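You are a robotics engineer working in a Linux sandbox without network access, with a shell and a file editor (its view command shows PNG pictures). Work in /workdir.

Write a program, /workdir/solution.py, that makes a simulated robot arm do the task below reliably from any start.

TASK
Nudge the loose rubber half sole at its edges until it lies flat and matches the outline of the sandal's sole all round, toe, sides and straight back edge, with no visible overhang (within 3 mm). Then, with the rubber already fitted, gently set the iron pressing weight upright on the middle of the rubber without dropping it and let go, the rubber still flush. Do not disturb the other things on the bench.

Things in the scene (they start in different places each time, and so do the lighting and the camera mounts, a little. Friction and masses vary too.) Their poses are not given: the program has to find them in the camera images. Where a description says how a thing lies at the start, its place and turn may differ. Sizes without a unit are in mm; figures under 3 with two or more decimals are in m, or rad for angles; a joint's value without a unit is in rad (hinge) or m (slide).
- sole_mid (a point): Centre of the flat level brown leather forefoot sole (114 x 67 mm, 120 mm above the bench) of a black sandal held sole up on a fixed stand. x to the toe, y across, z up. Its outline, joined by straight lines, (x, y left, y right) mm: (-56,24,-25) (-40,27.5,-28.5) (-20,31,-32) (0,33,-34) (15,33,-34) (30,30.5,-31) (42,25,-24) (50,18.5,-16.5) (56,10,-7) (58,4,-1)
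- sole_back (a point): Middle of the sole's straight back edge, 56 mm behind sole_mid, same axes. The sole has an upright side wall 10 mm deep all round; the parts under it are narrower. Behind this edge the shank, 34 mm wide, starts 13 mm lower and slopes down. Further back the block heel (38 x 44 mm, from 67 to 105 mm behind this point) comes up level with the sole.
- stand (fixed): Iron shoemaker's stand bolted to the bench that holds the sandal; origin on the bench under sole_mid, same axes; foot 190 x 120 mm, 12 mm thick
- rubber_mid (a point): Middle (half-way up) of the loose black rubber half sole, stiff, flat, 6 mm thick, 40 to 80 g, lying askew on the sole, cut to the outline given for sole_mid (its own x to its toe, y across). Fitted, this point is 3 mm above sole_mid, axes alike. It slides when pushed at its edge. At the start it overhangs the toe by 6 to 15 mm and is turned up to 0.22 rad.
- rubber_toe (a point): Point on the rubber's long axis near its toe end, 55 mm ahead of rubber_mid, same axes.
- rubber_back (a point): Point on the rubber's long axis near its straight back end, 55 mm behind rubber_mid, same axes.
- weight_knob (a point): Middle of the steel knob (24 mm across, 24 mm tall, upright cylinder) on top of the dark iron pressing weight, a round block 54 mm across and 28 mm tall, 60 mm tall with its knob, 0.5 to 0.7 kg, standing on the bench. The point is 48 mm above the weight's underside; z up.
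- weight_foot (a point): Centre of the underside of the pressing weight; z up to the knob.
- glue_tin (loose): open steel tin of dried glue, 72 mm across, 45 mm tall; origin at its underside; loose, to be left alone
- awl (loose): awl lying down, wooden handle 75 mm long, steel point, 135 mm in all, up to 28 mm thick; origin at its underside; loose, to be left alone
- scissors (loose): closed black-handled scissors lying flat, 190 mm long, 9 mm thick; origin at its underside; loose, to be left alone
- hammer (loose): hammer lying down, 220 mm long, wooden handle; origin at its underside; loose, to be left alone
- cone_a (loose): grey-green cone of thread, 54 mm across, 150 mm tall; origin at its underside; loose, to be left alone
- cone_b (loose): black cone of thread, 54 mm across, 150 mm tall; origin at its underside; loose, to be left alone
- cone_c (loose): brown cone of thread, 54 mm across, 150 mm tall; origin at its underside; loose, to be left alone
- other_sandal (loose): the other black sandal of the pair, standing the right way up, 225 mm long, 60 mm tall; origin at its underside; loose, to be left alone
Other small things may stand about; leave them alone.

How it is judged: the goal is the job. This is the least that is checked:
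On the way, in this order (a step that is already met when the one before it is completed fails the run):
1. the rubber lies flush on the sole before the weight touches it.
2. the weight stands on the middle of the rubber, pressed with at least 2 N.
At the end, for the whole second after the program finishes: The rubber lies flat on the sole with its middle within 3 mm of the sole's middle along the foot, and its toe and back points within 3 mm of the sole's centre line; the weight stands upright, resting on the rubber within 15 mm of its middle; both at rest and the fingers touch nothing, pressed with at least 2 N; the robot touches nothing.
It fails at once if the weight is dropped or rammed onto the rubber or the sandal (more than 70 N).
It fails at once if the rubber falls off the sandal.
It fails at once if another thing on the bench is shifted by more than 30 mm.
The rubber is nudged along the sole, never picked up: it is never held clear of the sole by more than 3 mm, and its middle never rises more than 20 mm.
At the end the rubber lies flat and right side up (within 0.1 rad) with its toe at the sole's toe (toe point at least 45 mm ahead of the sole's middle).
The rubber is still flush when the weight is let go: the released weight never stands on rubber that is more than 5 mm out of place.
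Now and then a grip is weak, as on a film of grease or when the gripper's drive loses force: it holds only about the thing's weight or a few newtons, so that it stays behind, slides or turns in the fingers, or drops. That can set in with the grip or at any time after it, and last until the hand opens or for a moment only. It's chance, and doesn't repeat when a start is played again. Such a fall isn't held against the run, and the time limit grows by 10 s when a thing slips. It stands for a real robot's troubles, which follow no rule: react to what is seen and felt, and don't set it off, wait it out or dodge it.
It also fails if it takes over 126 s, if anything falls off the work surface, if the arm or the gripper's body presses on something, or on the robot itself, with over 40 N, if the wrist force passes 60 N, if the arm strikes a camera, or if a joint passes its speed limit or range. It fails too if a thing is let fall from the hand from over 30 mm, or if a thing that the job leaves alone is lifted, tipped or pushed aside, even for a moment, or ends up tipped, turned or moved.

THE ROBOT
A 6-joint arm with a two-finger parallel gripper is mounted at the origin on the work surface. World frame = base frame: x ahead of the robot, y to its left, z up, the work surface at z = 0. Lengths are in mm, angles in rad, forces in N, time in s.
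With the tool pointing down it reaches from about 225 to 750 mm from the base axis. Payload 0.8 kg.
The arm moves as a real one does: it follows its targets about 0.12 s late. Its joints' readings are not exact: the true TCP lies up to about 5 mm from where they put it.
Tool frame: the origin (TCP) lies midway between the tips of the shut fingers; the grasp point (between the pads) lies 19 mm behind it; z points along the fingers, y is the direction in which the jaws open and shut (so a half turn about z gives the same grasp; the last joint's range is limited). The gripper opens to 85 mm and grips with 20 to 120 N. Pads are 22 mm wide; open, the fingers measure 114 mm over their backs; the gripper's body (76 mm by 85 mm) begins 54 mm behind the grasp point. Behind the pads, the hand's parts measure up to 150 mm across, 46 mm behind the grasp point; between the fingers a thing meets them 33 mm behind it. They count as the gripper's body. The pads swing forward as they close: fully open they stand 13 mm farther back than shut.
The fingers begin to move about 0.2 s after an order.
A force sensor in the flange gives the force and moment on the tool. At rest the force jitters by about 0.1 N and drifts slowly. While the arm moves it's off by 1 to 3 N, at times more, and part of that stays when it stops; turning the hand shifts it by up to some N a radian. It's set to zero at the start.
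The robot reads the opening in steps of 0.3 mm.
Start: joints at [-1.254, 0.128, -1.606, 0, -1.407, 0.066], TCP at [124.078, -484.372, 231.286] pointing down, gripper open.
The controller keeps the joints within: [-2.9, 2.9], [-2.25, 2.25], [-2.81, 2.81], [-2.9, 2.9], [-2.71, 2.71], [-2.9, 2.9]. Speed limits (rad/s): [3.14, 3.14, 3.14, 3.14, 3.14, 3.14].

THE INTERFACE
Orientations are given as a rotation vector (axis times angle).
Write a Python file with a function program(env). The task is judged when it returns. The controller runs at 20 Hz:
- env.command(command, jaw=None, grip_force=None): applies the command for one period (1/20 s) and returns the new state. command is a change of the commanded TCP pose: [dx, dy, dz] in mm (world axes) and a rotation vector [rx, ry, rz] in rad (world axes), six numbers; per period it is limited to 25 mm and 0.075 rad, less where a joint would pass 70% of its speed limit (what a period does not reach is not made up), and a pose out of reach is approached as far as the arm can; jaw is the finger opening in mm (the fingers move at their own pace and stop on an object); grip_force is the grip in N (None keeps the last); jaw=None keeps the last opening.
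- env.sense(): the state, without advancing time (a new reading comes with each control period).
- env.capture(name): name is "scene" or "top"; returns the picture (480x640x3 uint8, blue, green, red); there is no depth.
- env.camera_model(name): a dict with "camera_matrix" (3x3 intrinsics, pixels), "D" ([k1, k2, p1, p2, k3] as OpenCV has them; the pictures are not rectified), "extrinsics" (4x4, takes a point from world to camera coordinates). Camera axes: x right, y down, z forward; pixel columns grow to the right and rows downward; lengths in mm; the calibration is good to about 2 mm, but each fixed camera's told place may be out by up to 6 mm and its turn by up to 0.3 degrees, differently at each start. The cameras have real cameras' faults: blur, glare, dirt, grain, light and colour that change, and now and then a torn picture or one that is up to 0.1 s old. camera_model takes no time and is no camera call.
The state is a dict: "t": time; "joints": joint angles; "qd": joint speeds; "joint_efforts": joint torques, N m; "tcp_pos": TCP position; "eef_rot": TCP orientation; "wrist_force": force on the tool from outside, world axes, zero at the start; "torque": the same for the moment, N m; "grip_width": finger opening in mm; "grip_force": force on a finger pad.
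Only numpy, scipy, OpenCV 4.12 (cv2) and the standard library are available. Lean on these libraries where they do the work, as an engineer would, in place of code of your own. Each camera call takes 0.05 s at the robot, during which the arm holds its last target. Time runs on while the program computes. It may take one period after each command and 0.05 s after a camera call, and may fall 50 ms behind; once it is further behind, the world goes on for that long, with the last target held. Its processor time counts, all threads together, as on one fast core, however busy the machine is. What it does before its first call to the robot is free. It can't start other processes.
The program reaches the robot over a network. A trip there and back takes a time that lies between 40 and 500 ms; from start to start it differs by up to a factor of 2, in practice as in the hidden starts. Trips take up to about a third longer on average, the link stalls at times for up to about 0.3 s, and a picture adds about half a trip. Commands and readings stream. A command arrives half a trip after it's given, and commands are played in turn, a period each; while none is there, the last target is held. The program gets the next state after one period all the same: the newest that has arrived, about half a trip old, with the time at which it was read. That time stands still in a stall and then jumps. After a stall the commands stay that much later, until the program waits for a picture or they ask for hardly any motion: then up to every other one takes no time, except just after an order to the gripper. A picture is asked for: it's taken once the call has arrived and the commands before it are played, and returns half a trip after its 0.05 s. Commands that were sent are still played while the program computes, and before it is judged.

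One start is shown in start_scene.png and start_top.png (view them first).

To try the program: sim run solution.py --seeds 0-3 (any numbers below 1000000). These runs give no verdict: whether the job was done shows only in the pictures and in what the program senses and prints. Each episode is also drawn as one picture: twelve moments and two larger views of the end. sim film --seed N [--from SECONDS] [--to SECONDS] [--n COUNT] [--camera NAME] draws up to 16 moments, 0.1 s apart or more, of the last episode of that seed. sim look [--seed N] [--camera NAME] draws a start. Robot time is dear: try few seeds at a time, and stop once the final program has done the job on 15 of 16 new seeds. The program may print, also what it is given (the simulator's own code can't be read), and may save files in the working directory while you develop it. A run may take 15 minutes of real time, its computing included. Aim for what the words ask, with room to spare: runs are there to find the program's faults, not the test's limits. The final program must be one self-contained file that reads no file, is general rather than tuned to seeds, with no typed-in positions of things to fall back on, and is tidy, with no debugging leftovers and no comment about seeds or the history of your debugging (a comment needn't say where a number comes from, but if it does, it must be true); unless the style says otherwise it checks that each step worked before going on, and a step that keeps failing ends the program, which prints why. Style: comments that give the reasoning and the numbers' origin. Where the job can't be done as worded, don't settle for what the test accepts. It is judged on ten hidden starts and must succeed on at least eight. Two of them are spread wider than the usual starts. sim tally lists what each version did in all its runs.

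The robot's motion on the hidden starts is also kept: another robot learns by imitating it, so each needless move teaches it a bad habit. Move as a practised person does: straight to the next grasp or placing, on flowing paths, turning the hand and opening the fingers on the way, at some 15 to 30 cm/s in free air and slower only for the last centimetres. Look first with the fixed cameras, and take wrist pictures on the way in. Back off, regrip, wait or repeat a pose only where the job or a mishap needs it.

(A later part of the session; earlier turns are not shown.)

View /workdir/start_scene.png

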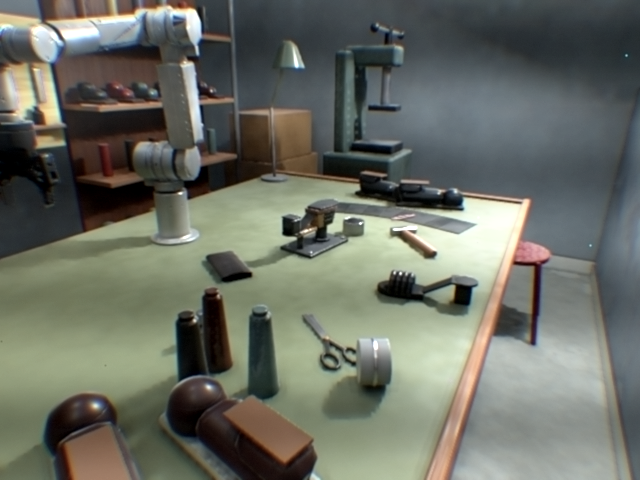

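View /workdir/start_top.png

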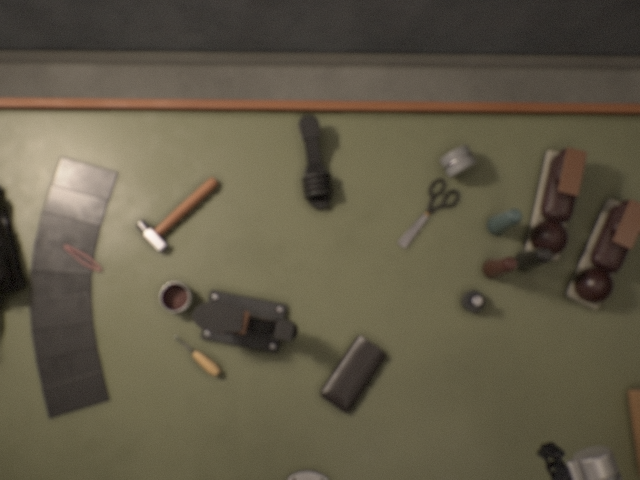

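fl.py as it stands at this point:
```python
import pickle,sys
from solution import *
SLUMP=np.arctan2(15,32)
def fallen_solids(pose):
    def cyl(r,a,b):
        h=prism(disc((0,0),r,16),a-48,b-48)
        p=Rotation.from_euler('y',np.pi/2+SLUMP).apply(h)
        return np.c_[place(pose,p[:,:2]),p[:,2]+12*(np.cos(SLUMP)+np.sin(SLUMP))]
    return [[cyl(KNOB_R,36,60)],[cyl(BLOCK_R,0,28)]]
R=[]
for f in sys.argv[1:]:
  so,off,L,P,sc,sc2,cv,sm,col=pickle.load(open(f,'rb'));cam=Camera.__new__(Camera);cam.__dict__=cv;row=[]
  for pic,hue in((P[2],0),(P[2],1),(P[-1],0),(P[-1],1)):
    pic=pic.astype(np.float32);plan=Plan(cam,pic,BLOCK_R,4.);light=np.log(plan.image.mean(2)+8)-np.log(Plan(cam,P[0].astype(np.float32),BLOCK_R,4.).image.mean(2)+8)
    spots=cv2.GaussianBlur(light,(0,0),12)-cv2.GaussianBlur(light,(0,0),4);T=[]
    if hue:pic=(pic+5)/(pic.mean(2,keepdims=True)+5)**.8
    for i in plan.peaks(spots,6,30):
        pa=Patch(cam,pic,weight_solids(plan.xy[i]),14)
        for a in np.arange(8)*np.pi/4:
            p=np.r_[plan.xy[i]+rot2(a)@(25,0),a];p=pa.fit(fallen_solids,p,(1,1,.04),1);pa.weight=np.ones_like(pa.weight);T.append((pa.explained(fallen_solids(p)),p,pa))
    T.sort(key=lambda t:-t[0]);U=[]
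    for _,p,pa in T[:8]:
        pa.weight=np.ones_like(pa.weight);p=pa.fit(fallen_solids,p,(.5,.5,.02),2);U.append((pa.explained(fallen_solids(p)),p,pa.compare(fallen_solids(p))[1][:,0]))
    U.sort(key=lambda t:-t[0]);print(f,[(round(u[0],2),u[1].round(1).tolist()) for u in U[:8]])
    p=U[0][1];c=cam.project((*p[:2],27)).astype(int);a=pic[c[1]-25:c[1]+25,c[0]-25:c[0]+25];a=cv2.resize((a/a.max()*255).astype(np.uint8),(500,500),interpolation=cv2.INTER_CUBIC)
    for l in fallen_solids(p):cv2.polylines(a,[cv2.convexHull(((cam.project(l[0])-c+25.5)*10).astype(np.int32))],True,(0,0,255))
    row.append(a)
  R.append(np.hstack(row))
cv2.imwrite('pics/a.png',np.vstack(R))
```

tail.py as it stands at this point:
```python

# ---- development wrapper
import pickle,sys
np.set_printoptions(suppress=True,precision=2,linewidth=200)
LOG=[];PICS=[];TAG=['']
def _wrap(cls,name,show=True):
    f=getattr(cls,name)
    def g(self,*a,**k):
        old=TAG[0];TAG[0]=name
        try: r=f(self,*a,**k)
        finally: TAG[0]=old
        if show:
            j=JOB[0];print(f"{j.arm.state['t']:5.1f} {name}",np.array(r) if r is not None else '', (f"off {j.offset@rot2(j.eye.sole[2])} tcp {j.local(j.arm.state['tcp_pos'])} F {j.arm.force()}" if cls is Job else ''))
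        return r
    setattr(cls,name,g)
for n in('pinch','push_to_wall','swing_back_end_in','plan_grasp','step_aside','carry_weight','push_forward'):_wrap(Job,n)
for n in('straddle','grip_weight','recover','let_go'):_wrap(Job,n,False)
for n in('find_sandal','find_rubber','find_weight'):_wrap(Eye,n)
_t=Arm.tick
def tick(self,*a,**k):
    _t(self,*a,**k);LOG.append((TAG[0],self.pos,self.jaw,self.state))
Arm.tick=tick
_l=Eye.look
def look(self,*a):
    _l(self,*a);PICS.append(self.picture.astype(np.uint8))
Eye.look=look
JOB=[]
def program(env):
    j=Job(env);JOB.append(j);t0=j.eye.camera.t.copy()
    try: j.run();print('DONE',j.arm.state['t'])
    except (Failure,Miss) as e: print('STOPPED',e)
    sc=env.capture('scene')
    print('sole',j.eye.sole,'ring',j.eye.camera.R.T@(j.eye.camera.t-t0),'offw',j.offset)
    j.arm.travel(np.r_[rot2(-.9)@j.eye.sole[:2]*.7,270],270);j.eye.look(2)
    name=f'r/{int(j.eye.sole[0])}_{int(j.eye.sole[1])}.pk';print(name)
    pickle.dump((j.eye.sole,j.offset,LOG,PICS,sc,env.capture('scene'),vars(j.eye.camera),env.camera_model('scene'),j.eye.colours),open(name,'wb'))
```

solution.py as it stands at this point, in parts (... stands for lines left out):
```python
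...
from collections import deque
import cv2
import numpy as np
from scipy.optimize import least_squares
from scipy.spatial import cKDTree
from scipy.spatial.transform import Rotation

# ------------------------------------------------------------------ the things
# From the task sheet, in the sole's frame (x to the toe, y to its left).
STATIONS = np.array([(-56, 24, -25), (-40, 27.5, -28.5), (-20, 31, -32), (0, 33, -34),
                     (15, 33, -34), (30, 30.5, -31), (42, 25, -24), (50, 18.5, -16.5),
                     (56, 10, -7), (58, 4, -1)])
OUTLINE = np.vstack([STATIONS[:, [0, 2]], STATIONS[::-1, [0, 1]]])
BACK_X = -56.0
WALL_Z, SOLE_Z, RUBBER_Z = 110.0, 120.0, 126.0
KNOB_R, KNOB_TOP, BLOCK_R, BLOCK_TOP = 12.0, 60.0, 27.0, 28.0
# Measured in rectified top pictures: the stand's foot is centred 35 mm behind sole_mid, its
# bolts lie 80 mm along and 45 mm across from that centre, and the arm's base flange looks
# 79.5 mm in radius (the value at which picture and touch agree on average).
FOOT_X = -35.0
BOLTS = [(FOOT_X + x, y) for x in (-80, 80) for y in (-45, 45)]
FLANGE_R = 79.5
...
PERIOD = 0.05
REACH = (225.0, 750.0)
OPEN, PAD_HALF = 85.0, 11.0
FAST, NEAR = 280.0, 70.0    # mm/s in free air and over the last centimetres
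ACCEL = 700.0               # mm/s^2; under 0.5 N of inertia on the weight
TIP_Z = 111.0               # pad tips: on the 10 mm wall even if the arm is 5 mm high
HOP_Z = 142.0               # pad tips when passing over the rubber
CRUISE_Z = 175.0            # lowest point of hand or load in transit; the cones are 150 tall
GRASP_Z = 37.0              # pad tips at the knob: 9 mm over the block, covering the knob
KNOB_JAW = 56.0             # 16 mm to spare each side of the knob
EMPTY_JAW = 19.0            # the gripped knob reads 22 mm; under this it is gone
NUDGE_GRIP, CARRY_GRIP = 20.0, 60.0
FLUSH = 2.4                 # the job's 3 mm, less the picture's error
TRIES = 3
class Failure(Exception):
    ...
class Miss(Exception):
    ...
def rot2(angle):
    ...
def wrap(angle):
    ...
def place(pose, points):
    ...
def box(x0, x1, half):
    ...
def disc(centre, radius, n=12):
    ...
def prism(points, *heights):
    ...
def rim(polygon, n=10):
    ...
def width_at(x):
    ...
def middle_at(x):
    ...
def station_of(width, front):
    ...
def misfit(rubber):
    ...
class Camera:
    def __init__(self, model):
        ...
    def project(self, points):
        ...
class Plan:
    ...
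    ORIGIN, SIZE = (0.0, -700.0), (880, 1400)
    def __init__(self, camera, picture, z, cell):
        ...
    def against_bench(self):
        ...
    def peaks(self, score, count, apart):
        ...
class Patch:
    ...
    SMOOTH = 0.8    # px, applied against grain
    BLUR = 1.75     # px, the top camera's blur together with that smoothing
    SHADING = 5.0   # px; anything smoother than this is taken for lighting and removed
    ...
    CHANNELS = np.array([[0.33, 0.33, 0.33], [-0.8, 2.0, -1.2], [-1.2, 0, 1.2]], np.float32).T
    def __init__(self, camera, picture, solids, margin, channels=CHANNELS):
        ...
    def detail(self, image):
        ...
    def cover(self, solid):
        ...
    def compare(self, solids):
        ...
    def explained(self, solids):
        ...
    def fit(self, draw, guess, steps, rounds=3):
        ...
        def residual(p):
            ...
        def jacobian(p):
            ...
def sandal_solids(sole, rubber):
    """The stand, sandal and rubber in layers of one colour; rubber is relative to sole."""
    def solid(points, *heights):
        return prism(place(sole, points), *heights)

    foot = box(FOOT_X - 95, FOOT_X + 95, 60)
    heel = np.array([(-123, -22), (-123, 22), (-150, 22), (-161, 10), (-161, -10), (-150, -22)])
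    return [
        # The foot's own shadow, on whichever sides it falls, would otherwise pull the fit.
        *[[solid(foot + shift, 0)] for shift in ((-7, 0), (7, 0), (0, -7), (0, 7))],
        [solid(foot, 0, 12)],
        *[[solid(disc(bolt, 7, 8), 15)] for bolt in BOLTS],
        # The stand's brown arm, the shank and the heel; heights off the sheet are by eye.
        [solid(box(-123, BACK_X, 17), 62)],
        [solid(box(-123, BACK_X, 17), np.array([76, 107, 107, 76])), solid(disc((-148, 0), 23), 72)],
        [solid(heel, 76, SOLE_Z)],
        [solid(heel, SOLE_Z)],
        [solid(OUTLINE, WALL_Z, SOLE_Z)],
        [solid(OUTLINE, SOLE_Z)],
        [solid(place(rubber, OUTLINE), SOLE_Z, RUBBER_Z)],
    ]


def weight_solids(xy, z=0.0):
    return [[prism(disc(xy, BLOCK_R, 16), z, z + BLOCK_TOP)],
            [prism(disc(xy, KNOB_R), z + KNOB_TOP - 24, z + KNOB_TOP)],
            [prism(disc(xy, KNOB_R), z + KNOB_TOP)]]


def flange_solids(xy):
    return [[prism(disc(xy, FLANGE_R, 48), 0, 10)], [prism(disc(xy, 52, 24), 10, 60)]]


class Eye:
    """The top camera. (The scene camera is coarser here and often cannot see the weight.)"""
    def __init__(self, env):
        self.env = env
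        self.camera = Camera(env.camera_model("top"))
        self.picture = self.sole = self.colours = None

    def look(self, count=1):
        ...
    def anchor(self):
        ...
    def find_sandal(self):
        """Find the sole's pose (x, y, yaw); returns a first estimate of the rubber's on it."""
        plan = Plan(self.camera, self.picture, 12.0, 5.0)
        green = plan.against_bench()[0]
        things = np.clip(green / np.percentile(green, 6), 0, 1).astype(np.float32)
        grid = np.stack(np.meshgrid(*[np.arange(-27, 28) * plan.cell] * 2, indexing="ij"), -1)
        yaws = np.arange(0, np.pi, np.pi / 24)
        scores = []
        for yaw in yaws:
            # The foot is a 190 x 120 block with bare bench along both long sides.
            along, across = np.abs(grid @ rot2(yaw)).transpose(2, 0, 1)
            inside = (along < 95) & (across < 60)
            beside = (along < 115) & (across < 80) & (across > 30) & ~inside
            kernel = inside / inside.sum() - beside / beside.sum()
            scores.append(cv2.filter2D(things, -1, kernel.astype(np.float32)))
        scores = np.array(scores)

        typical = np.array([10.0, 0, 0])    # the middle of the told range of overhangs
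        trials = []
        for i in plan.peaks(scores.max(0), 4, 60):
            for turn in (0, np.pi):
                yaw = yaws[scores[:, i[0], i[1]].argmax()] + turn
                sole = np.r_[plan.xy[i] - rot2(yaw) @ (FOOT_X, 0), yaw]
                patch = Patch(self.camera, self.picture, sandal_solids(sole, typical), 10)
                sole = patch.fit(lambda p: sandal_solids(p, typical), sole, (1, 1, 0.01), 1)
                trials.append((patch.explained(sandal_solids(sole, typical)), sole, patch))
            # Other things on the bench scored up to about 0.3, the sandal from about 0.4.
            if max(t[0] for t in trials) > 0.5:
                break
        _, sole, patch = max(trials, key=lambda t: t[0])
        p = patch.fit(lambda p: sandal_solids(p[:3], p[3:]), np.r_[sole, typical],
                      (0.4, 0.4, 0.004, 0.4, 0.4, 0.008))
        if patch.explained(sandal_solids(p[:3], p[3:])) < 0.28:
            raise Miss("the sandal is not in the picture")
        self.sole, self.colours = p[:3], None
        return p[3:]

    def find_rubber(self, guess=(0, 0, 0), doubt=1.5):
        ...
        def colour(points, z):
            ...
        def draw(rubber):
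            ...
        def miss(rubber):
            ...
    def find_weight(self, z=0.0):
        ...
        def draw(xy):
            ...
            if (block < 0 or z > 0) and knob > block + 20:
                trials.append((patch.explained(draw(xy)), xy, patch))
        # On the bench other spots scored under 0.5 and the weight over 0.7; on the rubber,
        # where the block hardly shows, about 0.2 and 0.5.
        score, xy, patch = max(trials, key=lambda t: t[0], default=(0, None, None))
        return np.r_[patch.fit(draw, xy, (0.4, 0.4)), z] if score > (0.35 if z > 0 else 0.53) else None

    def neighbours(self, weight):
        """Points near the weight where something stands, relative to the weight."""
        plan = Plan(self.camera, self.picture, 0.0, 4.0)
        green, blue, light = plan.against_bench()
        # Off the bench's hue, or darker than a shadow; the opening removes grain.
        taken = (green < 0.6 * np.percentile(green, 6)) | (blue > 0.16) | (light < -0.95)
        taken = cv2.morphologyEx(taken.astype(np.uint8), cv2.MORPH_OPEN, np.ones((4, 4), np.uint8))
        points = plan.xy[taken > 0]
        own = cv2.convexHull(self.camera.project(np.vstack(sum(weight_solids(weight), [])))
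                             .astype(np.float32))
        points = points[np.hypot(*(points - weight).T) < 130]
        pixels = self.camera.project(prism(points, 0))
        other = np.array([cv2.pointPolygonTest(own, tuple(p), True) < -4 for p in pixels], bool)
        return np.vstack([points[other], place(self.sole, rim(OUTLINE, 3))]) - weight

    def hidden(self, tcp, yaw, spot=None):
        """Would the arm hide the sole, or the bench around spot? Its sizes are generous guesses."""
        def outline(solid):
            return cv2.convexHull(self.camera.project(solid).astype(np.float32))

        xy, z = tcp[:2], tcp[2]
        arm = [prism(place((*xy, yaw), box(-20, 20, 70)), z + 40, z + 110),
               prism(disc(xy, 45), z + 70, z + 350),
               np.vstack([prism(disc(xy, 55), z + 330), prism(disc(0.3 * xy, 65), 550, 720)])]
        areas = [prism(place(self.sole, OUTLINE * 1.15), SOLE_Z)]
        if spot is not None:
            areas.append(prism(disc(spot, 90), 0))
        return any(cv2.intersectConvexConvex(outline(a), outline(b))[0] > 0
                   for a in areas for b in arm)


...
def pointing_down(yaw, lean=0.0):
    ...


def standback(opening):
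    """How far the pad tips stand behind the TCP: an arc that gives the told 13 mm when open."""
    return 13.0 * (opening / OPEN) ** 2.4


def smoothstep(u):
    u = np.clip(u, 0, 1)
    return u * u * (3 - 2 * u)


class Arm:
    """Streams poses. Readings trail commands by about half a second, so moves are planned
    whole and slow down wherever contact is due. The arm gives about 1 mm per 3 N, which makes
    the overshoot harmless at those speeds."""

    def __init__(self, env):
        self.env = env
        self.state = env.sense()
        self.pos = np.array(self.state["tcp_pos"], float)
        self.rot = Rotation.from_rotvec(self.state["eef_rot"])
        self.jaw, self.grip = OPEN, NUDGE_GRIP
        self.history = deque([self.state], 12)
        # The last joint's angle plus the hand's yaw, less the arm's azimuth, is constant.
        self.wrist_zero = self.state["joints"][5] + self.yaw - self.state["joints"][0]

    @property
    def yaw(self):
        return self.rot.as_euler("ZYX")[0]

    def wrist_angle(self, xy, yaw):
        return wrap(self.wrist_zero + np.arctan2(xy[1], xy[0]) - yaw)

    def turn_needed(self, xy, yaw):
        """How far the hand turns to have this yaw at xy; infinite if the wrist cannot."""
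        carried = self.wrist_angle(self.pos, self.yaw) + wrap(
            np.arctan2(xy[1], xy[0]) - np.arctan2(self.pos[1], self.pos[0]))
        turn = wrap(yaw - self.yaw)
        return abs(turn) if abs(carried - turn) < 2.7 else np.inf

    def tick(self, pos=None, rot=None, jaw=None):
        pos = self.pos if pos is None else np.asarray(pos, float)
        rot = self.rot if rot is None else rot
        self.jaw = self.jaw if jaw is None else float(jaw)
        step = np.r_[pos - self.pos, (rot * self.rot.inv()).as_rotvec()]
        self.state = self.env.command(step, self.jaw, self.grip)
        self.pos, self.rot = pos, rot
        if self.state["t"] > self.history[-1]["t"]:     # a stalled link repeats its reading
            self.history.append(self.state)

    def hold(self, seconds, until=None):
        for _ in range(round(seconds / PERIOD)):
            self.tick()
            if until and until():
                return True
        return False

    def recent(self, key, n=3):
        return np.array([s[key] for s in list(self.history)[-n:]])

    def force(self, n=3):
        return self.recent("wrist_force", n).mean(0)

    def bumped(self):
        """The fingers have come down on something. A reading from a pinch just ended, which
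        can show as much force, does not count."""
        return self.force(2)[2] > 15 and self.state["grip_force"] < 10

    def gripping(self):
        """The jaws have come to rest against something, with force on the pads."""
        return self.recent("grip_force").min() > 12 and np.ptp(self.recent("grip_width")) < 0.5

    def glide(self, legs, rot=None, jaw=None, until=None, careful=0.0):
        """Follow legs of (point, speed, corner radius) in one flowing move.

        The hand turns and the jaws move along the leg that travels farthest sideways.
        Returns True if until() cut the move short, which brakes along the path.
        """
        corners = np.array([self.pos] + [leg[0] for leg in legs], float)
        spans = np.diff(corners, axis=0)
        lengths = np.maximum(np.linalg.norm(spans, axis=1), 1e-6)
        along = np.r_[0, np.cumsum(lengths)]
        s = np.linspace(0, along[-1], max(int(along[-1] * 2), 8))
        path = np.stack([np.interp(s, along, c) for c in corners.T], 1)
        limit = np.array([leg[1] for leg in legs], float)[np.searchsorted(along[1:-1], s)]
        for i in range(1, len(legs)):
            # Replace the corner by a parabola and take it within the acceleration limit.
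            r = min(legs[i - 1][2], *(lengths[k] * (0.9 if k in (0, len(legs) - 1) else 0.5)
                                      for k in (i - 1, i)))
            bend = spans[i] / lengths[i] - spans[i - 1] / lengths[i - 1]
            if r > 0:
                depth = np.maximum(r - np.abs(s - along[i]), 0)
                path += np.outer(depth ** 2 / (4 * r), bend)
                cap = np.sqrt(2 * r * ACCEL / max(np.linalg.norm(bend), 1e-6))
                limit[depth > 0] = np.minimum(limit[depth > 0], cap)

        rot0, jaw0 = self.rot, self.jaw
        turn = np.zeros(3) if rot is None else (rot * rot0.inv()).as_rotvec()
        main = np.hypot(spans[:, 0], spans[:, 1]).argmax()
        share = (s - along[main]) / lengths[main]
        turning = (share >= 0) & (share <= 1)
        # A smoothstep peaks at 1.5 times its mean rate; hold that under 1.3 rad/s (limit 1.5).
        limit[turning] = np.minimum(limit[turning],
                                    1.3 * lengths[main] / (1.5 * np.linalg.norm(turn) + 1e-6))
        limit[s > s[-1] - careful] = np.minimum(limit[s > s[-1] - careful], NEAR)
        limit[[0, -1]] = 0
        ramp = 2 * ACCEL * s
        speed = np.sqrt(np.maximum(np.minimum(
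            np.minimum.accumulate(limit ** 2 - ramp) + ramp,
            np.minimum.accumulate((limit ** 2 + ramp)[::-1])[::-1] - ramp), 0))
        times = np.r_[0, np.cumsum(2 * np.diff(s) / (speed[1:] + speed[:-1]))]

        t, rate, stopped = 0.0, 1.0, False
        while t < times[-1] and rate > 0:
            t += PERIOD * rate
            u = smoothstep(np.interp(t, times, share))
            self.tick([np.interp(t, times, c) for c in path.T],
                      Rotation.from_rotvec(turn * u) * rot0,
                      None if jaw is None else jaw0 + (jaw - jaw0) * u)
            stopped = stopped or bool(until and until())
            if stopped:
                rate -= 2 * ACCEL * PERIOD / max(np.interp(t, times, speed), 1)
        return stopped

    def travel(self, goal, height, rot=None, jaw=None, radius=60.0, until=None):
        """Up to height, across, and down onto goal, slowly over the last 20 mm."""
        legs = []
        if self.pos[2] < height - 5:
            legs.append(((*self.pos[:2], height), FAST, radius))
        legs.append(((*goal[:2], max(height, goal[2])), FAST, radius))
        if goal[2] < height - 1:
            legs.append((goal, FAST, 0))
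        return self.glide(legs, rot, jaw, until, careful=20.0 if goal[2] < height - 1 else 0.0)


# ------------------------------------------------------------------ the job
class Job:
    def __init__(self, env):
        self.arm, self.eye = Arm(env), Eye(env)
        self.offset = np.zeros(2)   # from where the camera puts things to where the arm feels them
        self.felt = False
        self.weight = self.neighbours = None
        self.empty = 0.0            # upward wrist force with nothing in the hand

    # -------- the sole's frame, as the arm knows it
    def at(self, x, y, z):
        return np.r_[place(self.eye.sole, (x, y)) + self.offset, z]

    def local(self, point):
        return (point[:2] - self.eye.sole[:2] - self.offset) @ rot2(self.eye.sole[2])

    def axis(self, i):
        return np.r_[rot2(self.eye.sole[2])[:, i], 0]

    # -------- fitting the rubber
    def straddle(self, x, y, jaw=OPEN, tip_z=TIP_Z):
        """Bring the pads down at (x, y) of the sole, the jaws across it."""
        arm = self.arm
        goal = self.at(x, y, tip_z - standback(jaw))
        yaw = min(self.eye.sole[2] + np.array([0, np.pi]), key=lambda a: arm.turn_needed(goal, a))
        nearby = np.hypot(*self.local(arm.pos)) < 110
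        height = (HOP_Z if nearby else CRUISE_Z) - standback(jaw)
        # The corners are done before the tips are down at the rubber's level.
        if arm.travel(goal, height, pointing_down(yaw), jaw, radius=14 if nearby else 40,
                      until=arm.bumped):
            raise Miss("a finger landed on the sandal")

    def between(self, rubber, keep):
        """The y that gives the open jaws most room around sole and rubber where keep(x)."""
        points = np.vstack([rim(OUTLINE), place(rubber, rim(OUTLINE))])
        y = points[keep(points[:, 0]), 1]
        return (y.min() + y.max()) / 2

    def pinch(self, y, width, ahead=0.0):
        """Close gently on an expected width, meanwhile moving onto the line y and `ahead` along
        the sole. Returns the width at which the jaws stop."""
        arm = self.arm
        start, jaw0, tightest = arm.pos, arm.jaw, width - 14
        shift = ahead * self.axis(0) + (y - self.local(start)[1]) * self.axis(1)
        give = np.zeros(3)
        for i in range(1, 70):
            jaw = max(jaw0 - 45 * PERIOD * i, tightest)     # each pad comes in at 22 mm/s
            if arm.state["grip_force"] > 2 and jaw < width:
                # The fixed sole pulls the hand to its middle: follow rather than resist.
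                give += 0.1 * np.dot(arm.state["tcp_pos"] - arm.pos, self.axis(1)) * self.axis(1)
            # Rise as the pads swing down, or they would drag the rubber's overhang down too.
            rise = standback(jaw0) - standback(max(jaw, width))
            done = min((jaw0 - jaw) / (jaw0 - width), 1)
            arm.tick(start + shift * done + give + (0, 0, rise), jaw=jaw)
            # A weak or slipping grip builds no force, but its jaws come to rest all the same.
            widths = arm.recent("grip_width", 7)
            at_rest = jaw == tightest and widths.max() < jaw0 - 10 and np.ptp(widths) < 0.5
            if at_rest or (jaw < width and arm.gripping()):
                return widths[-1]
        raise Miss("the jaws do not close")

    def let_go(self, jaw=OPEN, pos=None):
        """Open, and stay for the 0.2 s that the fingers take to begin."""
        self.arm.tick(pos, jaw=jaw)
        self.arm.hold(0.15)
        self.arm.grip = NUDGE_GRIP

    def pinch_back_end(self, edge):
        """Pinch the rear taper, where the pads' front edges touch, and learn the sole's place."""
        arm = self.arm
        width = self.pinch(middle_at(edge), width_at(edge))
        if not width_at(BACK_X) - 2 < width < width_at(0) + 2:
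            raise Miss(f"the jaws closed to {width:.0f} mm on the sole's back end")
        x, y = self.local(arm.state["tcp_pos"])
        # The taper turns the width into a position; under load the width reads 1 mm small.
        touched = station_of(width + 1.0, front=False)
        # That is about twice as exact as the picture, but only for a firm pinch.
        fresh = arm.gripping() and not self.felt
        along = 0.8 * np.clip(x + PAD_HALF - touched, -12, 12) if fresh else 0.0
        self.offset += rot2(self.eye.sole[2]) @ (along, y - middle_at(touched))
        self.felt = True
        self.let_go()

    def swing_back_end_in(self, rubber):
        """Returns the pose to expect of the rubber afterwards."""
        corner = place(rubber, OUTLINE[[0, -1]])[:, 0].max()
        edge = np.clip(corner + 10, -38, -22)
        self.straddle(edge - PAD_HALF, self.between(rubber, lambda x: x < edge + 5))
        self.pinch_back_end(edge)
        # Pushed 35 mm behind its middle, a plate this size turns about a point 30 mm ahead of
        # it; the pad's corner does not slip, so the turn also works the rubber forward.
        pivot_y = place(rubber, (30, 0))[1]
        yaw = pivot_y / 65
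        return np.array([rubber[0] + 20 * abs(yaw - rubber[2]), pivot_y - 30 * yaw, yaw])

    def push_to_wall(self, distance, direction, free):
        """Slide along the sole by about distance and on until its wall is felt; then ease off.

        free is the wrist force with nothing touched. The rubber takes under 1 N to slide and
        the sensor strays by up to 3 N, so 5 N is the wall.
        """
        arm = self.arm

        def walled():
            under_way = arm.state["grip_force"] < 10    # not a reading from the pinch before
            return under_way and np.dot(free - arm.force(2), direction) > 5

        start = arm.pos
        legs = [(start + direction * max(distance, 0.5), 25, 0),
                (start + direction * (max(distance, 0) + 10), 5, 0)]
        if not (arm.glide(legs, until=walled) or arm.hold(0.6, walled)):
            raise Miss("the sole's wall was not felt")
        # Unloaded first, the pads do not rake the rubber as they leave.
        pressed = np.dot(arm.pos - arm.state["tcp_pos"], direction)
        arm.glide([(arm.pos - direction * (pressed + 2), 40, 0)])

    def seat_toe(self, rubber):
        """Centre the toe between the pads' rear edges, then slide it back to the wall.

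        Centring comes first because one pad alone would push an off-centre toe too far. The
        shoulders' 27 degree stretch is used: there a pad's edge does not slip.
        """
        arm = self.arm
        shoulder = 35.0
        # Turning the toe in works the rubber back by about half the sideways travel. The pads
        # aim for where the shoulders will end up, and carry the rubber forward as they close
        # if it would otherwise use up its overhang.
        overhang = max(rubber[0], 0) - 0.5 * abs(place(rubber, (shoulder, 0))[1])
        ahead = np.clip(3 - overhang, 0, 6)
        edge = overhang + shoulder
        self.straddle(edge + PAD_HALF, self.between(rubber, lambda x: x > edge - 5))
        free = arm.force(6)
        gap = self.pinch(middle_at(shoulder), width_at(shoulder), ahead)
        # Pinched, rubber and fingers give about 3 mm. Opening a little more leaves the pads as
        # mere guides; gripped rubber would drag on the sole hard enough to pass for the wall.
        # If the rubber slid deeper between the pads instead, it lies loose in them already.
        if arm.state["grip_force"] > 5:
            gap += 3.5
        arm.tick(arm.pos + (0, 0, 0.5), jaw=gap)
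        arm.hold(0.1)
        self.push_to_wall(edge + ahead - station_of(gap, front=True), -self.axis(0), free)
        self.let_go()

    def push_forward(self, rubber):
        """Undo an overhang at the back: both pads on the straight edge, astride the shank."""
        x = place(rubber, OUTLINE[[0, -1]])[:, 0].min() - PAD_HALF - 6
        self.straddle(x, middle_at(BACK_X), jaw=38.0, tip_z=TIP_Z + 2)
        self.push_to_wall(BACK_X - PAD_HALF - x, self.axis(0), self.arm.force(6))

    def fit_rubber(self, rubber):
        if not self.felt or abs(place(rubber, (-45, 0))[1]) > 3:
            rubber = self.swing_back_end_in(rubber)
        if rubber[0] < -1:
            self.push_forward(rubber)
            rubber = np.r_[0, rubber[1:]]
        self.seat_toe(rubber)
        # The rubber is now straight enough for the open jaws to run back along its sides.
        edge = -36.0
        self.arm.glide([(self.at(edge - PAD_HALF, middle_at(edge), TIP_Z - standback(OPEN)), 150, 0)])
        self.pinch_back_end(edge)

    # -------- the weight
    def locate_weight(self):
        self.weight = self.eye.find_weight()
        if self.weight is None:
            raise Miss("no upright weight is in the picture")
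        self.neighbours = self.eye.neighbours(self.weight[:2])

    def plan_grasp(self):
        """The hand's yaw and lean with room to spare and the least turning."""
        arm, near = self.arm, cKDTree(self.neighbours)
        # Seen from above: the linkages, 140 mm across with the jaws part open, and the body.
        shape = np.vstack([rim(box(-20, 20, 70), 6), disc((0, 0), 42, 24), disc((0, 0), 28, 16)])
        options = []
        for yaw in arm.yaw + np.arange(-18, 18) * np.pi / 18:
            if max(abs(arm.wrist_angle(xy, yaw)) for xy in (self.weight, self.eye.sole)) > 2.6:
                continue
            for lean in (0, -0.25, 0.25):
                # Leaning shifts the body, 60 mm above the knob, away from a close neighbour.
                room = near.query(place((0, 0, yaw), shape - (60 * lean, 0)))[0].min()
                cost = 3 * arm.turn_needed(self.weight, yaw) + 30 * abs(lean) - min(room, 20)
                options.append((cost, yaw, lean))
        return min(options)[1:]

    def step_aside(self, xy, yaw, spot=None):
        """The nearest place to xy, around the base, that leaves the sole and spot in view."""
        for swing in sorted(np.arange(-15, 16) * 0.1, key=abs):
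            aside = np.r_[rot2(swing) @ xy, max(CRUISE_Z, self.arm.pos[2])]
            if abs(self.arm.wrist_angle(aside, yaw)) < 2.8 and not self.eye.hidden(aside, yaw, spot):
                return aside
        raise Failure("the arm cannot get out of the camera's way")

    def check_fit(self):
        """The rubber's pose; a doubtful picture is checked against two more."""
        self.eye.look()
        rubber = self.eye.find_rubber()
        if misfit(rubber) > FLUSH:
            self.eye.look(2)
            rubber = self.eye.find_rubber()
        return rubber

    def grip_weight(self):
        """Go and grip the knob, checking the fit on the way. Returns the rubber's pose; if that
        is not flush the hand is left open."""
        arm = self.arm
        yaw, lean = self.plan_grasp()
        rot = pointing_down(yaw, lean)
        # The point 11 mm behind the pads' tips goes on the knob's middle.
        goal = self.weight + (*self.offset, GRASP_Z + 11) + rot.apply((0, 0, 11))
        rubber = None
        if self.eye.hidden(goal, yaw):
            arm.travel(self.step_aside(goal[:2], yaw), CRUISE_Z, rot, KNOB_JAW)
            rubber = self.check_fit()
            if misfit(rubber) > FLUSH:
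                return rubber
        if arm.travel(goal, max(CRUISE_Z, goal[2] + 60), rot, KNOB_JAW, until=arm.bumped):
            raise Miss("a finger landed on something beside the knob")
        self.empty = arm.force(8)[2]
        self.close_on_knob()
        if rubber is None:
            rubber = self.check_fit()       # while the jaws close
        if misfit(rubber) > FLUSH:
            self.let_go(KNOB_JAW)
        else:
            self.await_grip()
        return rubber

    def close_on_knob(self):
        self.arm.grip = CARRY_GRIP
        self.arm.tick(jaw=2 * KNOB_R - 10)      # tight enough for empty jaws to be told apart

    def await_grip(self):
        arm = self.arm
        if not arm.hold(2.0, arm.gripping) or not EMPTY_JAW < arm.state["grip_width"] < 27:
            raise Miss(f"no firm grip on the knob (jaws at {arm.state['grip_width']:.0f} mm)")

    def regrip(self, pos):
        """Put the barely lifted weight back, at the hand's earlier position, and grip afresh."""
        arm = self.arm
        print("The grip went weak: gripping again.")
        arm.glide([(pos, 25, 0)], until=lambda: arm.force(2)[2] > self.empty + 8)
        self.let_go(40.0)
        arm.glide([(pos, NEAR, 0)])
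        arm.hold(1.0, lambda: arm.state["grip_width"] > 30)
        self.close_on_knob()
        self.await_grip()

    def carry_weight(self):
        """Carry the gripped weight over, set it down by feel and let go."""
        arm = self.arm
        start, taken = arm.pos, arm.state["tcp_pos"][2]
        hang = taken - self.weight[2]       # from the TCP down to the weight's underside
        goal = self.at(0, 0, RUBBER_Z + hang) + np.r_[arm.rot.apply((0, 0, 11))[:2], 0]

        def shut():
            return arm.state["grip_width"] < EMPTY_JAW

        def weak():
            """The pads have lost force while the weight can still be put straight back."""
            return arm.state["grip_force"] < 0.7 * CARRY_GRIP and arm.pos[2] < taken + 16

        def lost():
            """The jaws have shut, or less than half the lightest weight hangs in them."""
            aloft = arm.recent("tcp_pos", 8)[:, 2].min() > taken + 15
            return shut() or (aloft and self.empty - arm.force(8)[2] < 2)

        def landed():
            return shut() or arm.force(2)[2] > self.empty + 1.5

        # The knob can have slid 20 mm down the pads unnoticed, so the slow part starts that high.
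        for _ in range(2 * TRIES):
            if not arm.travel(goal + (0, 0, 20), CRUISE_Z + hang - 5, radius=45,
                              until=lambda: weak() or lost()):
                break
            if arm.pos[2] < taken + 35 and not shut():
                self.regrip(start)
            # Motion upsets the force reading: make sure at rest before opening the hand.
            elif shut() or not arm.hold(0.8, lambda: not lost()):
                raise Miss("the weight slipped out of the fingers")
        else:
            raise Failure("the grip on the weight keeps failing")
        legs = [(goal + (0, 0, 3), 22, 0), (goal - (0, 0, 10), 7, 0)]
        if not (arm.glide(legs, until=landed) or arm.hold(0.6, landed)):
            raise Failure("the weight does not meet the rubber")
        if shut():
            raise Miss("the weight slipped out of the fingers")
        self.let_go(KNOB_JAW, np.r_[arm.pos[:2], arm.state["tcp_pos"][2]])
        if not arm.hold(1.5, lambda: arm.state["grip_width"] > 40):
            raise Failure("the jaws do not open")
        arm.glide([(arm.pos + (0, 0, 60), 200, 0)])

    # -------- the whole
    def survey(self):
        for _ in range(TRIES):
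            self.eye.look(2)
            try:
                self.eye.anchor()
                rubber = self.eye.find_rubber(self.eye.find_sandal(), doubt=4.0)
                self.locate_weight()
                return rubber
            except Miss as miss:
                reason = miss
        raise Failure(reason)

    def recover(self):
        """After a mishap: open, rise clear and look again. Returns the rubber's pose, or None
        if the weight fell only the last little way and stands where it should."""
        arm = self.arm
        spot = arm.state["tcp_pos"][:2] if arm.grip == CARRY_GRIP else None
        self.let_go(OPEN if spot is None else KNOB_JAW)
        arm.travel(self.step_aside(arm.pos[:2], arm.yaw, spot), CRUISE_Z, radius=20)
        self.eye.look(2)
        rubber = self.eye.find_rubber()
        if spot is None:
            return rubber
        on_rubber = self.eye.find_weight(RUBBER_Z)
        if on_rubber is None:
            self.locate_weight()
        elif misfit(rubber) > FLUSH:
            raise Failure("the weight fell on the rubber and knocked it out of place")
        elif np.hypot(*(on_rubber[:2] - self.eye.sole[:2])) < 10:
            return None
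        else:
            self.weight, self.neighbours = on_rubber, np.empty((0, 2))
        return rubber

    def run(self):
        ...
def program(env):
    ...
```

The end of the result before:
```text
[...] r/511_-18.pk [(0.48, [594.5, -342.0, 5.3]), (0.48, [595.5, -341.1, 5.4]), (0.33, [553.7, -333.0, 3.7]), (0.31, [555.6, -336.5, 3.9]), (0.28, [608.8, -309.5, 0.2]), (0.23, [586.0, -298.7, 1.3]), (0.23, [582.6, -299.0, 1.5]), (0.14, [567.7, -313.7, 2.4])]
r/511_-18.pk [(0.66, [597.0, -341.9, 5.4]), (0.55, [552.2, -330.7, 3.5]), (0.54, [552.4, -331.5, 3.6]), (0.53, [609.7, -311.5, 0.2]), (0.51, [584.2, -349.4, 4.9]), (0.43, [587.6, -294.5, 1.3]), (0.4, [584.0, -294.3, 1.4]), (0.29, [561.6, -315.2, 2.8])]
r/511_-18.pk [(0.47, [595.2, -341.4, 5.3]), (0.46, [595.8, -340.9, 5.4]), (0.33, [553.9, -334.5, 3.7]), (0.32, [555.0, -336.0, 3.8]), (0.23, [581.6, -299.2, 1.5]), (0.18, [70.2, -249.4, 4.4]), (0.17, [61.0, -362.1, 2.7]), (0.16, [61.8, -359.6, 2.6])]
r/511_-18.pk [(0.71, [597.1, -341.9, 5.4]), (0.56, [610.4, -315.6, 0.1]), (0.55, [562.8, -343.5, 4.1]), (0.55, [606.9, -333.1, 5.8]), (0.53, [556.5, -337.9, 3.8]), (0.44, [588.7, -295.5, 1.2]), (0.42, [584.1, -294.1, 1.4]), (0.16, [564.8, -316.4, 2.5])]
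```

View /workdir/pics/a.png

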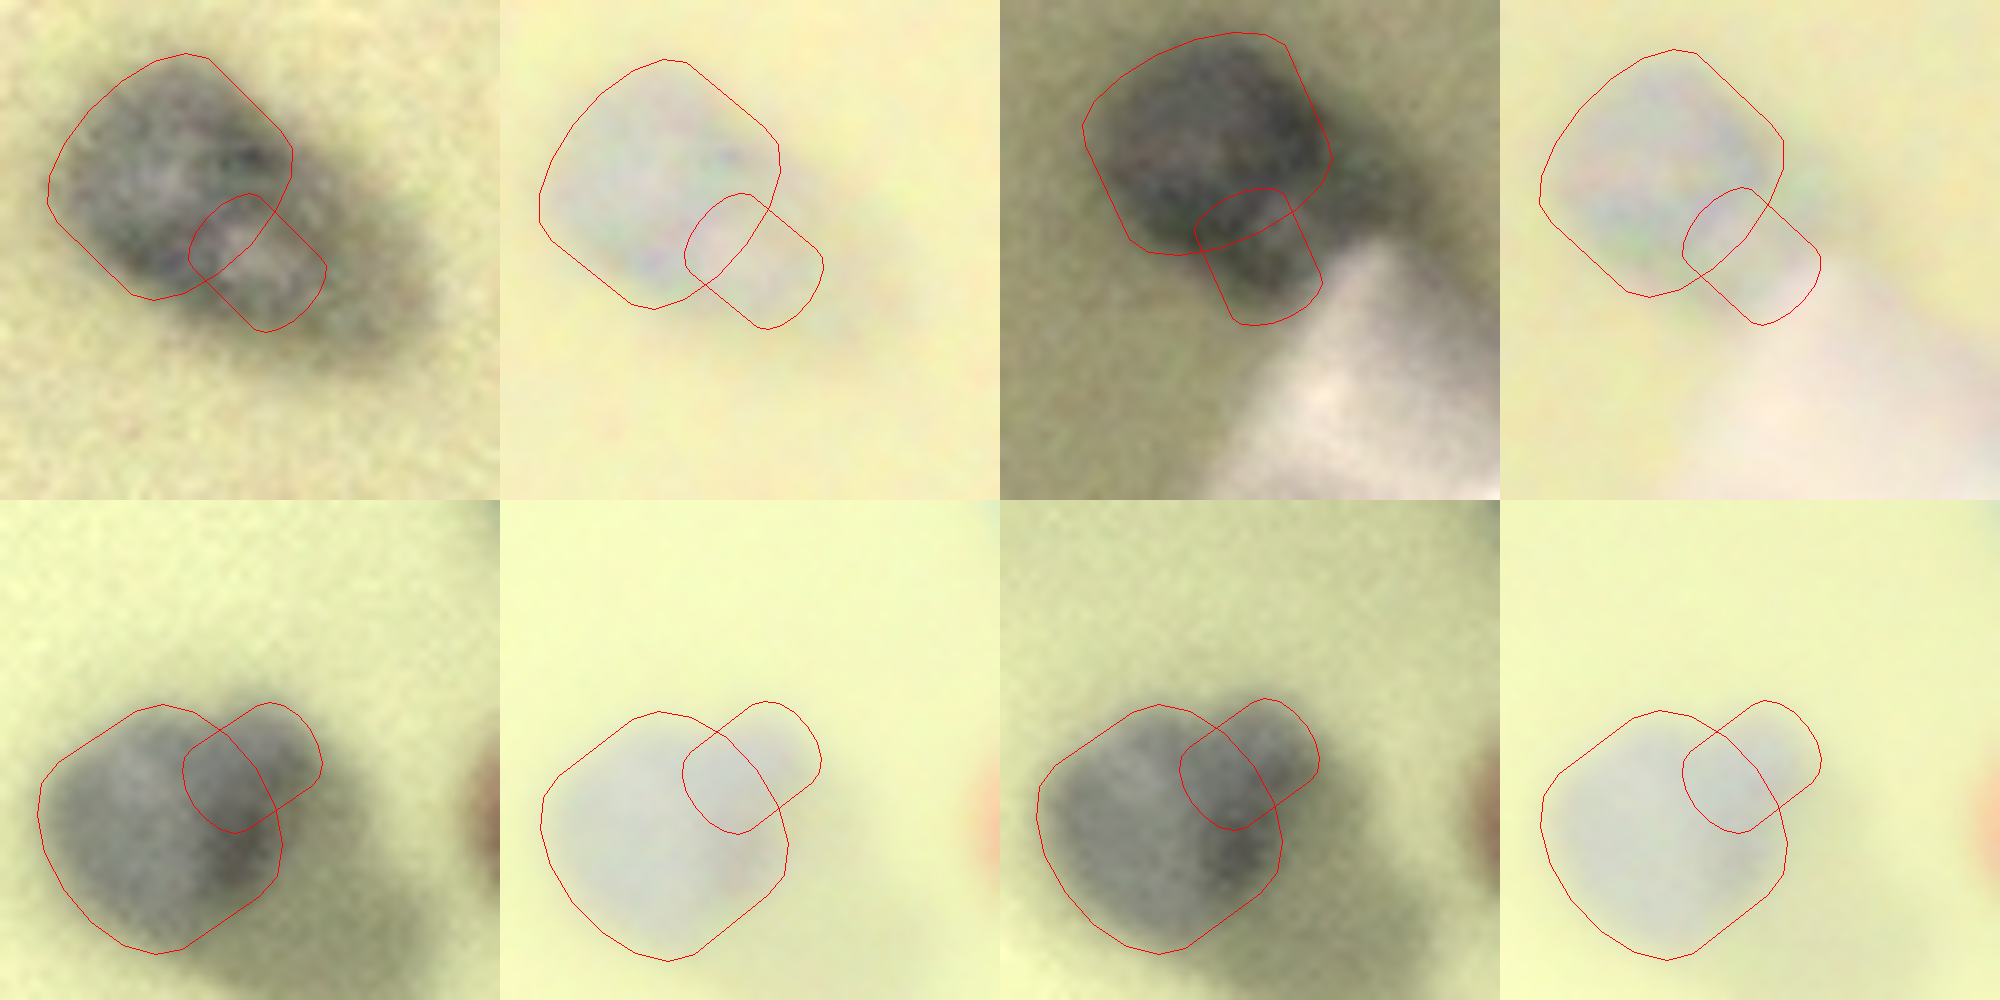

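```bash
cd /workdir; python3 - <<'E'
s=open('solution.py').read()
def rep(a,b):
    global s
    assert a in s,a
    s=s.replace(a,b)
def block(a,b,new):
    global s
    i=s.index(a);j=s.index(b,i);s=s[:i]+new+s[j:]
rep("BACK_X = -56.0\n","BACK_X = -56.0\nHEEL = np.array([(-123, -22), (-123, 22), (-150, 22), (-161, 10), (-161, -10), (-150, -22)])\n")
rep("    heel = np.array([(-123, -22), (-123, 22), (-150, 22), (-161, 10), (-161, -10), (-150, -22)])\n","")
rep("solid(heel, 76","solid(HEEL, 76");rep("solid(heel, SOLE_Z","solid(HEEL, SOLE_Z")
rep("def flange_solids",'''def fallen_solids(pose):
    """The weight on its side; pose is its knob's middle and the way the knob points."""
    slump = np.arctan2(BLOCK_R - KNOB_R, KNOB_TOP - BLOCK_TOP)  # it rests on rim and knob's end
    tip_over = Rotation.from_euler("ZY", (pose[2], np.pi / 2 + slump))
    middle = (*pose[:2], KNOB_R * (np.cos(slump) + np.sin(slump)))
    block, knob, _ = weight_solids((0, 0), KNOB_R - KNOB_TOP)
    return [[tip_over.apply(part[0]) + middle] for part in (knob, block)]


def flange_solids''')
rep("self.picture = self.sole = self.colours = None","self.picture = self.first = self.sole = self.colours = None")
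rep("        self.sole, self.colours = p[:3], None\n","        self.sole, self.colours, self.first = p[:3], None, self.picture\n")
block("    def neighbours(self","        plan = Plan(self.camera, self.picture, 0.0",'''    def find_fallen_weight(self):
        """The pose of the weight lying on its side, a dark thing that was not there at first."""
        plans = [Plan(self.camera, p, BLOCK_R, 4.0) for p in (self.picture, self.first)]
        light = np.log(plans[0].image.mean(2) + 8) - np.log(plans[1].image.mean(2) + 8)
        spots = cv2.GaussianBlur(light, (0, 0), 12) - cv2.GaussianBlur(light, (0, 0), 4)
        # Its knob is dull from the side and easily mistaken for its shadow, so go mostly by hue.
        hue = (self.picture + 5) / (self.picture.mean(2, keepdims=True) + 5) ** 0.8
        trials = []
        for i in plans[0].peaks(spots, 4, 30):
            xy = plans[0].xy[i]
            for yaw in np.arange(8) * np.pi / 4:
                patch = Patch(self.camera, hue, weight_solids(xy), 14)
                pose = patch.fit(fallen_solids, np.r_[xy + rot2(yaw) @ (25, 0), yaw], (1, 1, 0.04), 2)
                trials.append((patch.explained(fallen_solids(pose)), pose))
        score, pose = max(trials, key=lambda t: t[0])
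        if score < 0.28:
            raise Failure("the dropped weight cannot be found")
        return pose

    def neighbours(self, xy, solids):
        """Points near xy, relative to it, where something other than these solids stands."""
''')
block("        own = cv2.convexHull","    def hidden",'''        points = points[np.hypot(*(points - xy).T) < 130]
        own = cv2.convexHull(self.camera.project(np.vstack(sum(solids, []))).astype(np.float32))
        pixels = self.camera.project(prism(points, 0))
        other = np.array([cv2.pointPolygonTest(own, tuple(p), True) < -4 for p in pixels], bool)
        sandal = place(self.sole, np.vstack([rim(OUTLINE, 3), rim(HEEL, 6)]))
        return np.vstack([points[other], sandal]) - xy

''')
rep("disc(spot, 90)","disc(spot, 110)")
block("    def locate_weight","    def step_aside",'''    def locate_weight(self):
        """Look for the weight standing on the bench; returns whether it is there."""
        self.weight = self.eye.find_weight()
        if self.weight is not None:
            self.neighbours = self.eye.neighbours(self.weight[:2], weight_solids(self.weight[:2]))
        return self.weight is not None

    def plan_grasp(self):
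        """The hand's yaw and lean with room to spare and the least turning."""
        arm = self.arm
        options = []
        for yaw in arm.yaw + np.arange(-18, 18) * np.pi / 18:
            if max(abs(arm.wrist_angle(xy, yaw)) for xy in (self.weight, self.eye.sole)) > 2.6:
                continue
            for lean in (0, -0.25, 0.25):
                # More than 20 mm of room is worth nothing; a radian of turning is worth 3 mm.
                room = min(hand_room(self.neighbours, yaw, lean), 20)
                cost = 3 * arm.turn_needed(self.weight, yaw) + 30 * abs(lean) - room
                options.append((cost, yaw, lean))
        return min(options)[1:]

''')
rep("def smoothstep",'''def hand_room(points, yaw, lean=0.0):
    """Distance from the hand, seen from above, to the nearest of the points around it."""
    # The linkages, about 140 mm across with the jaws part open, and the body. Leaning shifts
    # them by their height above the knob, some 60 mm, times the angle.
    shape = np.vstack([rim(box(-20, 20, 70), 6), disc((0, 0), 42, 24), disc((0, 0), 28, 16)])
    return cKDTree(points).query(place((0, 0, yaw), shape - (60 * lean, 0)))[0].min()


def smoothstep''')
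rep("                self.locate_weight()\n                return rubber\n","                if not self.locate_weight():\n                    raise Miss(\"no upright weight is in the picture\")\n                return rubber\n")
rep("    # -------- the whole\n",'''    def stand_weight_up(self):
        """Right the fallen weight; returns where it should then be.

        Pinched lightly by the very end of its knob and lifted, it swings down under the
        fingers. From any tilt under about 50 degrees it then settles on its foot.
        """
        arm = self.arm
        pose = self.eye.find_fallen_weight()
        grip, rest = place(pose, [(PAD_HALF, 0), (-25, 0)])
        yaw = min(pose[2] + np.array([0, np.pi]), key=lambda a: arm.turn_needed(grip, a))
        if hand_room(self.eye.neighbours(grip, fallen_solids(pose)), yaw) < 5:
            raise Failure("the dropped weight lies too close to other things to be stood up")
        print("The weight lies on its side: standing it up.")
        # The knob's end is centred 11 mm above the bench; the tips must reach below that.
        if arm.travel(np.r_[grip + self.offset, 6], CRUISE_Z, pointing_down(yaw), 44.0,
                      until=arm.bumped):
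            raise Miss("a finger landed on the fallen weight")
        empty = arm.force(8)[2]
        arm.tick(jaw=2 * KNOB_R - 10)
        if arm.hold(2.0, arm.gripping):
            above = np.r_[rest + self.offset, 68]
            arm.glide([((*arm.pos[:2], 50), NEAR, 20), (above, NEAR, 0)])
            arm.glide([(above - (0, 0, 26), 15, 0)], until=lambda: arm.force(2)[2] > empty)
        self.let_go(KNOB_JAW)
        arm.hold(0.5)
        return rest

    # -------- the whole
''')
block("        arm.travel(self.step_aside(arm.pos[:2], arm.yaw, spot)","    def run",'''        for _ in range(TRIES):
            arm.travel(self.step_aside(arm.pos[:2], arm.yaw, spot), CRUISE_Z, radius=20)
            arm.hold(0.2)       # the arm trails its target, and a picture may be 0.1 s old
            self.eye.look(2)
            rubber = self.eye.find_rubber()
            if spot is None:
                return rubber
            on_rubber = self.eye.find_weight(RUBBER_Z)
            if on_rubber is not None:
                if misfit(rubber) > FLUSH:
                    raise Failure("the weight fell on the rubber and knocked it out of place")
                self.weight, self.neighbours = on_rubber, np.empty((0, 2))
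                return None if np.hypot(*(on_rubber[:2] - self.eye.sole[:2])) < 10 else rubber
            if self.locate_weight():
                return rubber
            spot = self.stand_weight_up()
        raise Failure("the dropped weight will not stand up")

''')
open('solution.py','w').write(s)
t=open('tail.py').read().replace("'find_weight')","'find_weight','find_fallen_weight')").replace("'push_forward')","'push_forward','stand_weight_up')")
open('tail.py','w').write(t)
E
(cat solution.py tail.py; sed 's/COND/d>25/' fault.py) > devf.py; sim run devf.py --seeds 12-13 | cut -c1-120 | grep -v -e swing_ -e printed -e pinch
```

```text
seed 12: ran (28.5 s, 2.17 s of it while the program computed)
  peaks (forces smoothed over 0.04 s; joint_speed as a share of its limit): {'wrist_N': 10.16, 'joint_speed': 0.31}
      0.0 find_sandal [ 8.05 -1.97 -0.19] 
      0.0 find_rubber [ 9.25 -1.69 -0.14] 
      0.0 find_weight [ 562.94 -209.67    0.  ] 
     11.8 push_to_wall  off [ 0.89 -0.98] tcp [46.07  0.12] F [1.88 7.97 0.58]
     14.4 plan_grasp [-1.85  0.  ] off [ 0.89 -1.  ] tcp [-47.34  -0.52] F [-2.39  0.5  -0.04]
     17.3 find_rubber [-0.57  0.04 -0.  ] 
    Trying again: the weight slipped out of the fingers.
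     20.3 step_aside [ 536.96 -233.77  207.88] off [ 0.89 -1.  ] tcp [-202.61  -43.27] F [ 0.18 -0.15  0.94]
     21.9 find_rubber [-0.54 -0.01  0.  ] 
     21.9 find_weight  
     21.9 find_weight  
    STOPPED the dropped weight cannot be found
    sole [593.78 211.36   1.29] ring [ 1.44  7.35 -0.  ] offw [1.21 0.58]
    r/593_211.pk
seed 13: ran (48.33 s, 2.27 s of it while the program computed)
  peaks (forces smoothed over 0.04 s; joint_speed as a share of its limit): {'wrist_N': 21.06, 'joint_speed': 0.3}
      0.0 find_sandal [ 7.01  7.76 -0.23] 
      0.0 find_rubber [ 6.21  7.13 -0.28] 
      0.0 find_weight [ 451.97 -227.34    0.  ] 
     11.6 push_to_wall  off [-1.71 -0.51] tcp [45.15  0.07] F [ 2.78  8.36 -3.07]
     14.2 plan_grasp [-1.79  0.  ] off [-1.71 -0.48] tcp [-47.39  -0.51] F [-1.01  0.67 -0.56]
     17.0 find_rubber [-0.62 -0.04 -0.02] 
    Trying again: the weight slipped out of the fingers.
     20.2 step_aside [478.08 282.14 207.79] off [-1.71 -0.48] tcp [-163.07   15.5 ] F [-0.08  0.57  0.71]
     21.5 find_rubber [-0.14 -0.15 -0.02] 
     21.5 find_weight  
     21.5 find_weight  
     21.5 find_fallen_weight [ 415.68 -213.82    3.95] 
    The weight lies on its side: standing it up.
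     31.1 stand_weight_up [ 432.96 -195.76] off [-1.71 -0.48] tcp [-380.37   64.75] F [1.83 1.34 0.46]
     31.1 step_aside [ 355.35 -316.69  175.  ] off [-1.71 -0.48] tcp [-380.37   64.75] F [1.83 1.34 0.46]
     32.9 find_rubber [0.89 0.04 0.  ] 
     32.9 find_weight  
     32.9 find_weight [ 439.83 -194.1     0.  ] 
     32.9 plan_grasp [-2.16  0.  ] off [-1.71 -0.48] tcp [-498.53  110.75] F [1.74 1.52 0.79]
     35.7 find_rubber [0.32 0.5  0.01] 
     42.6 carry_weight  off [-1.71 -0.48] tcp [-0.46  0.41] F [ 1.65  1.67 -0.67]
    DONE 42.65
    sole [577.97 161.45   1.36] ring [3.97 4.27 0.  ] offw [ 0.11 -1.77]
    r/577_161.pk
seed 12 drawn, picture: /workdir/pics/film_42_12.png
seed 13 drawn, picture: /workdir/pics/film_42_13.png
2 run
```

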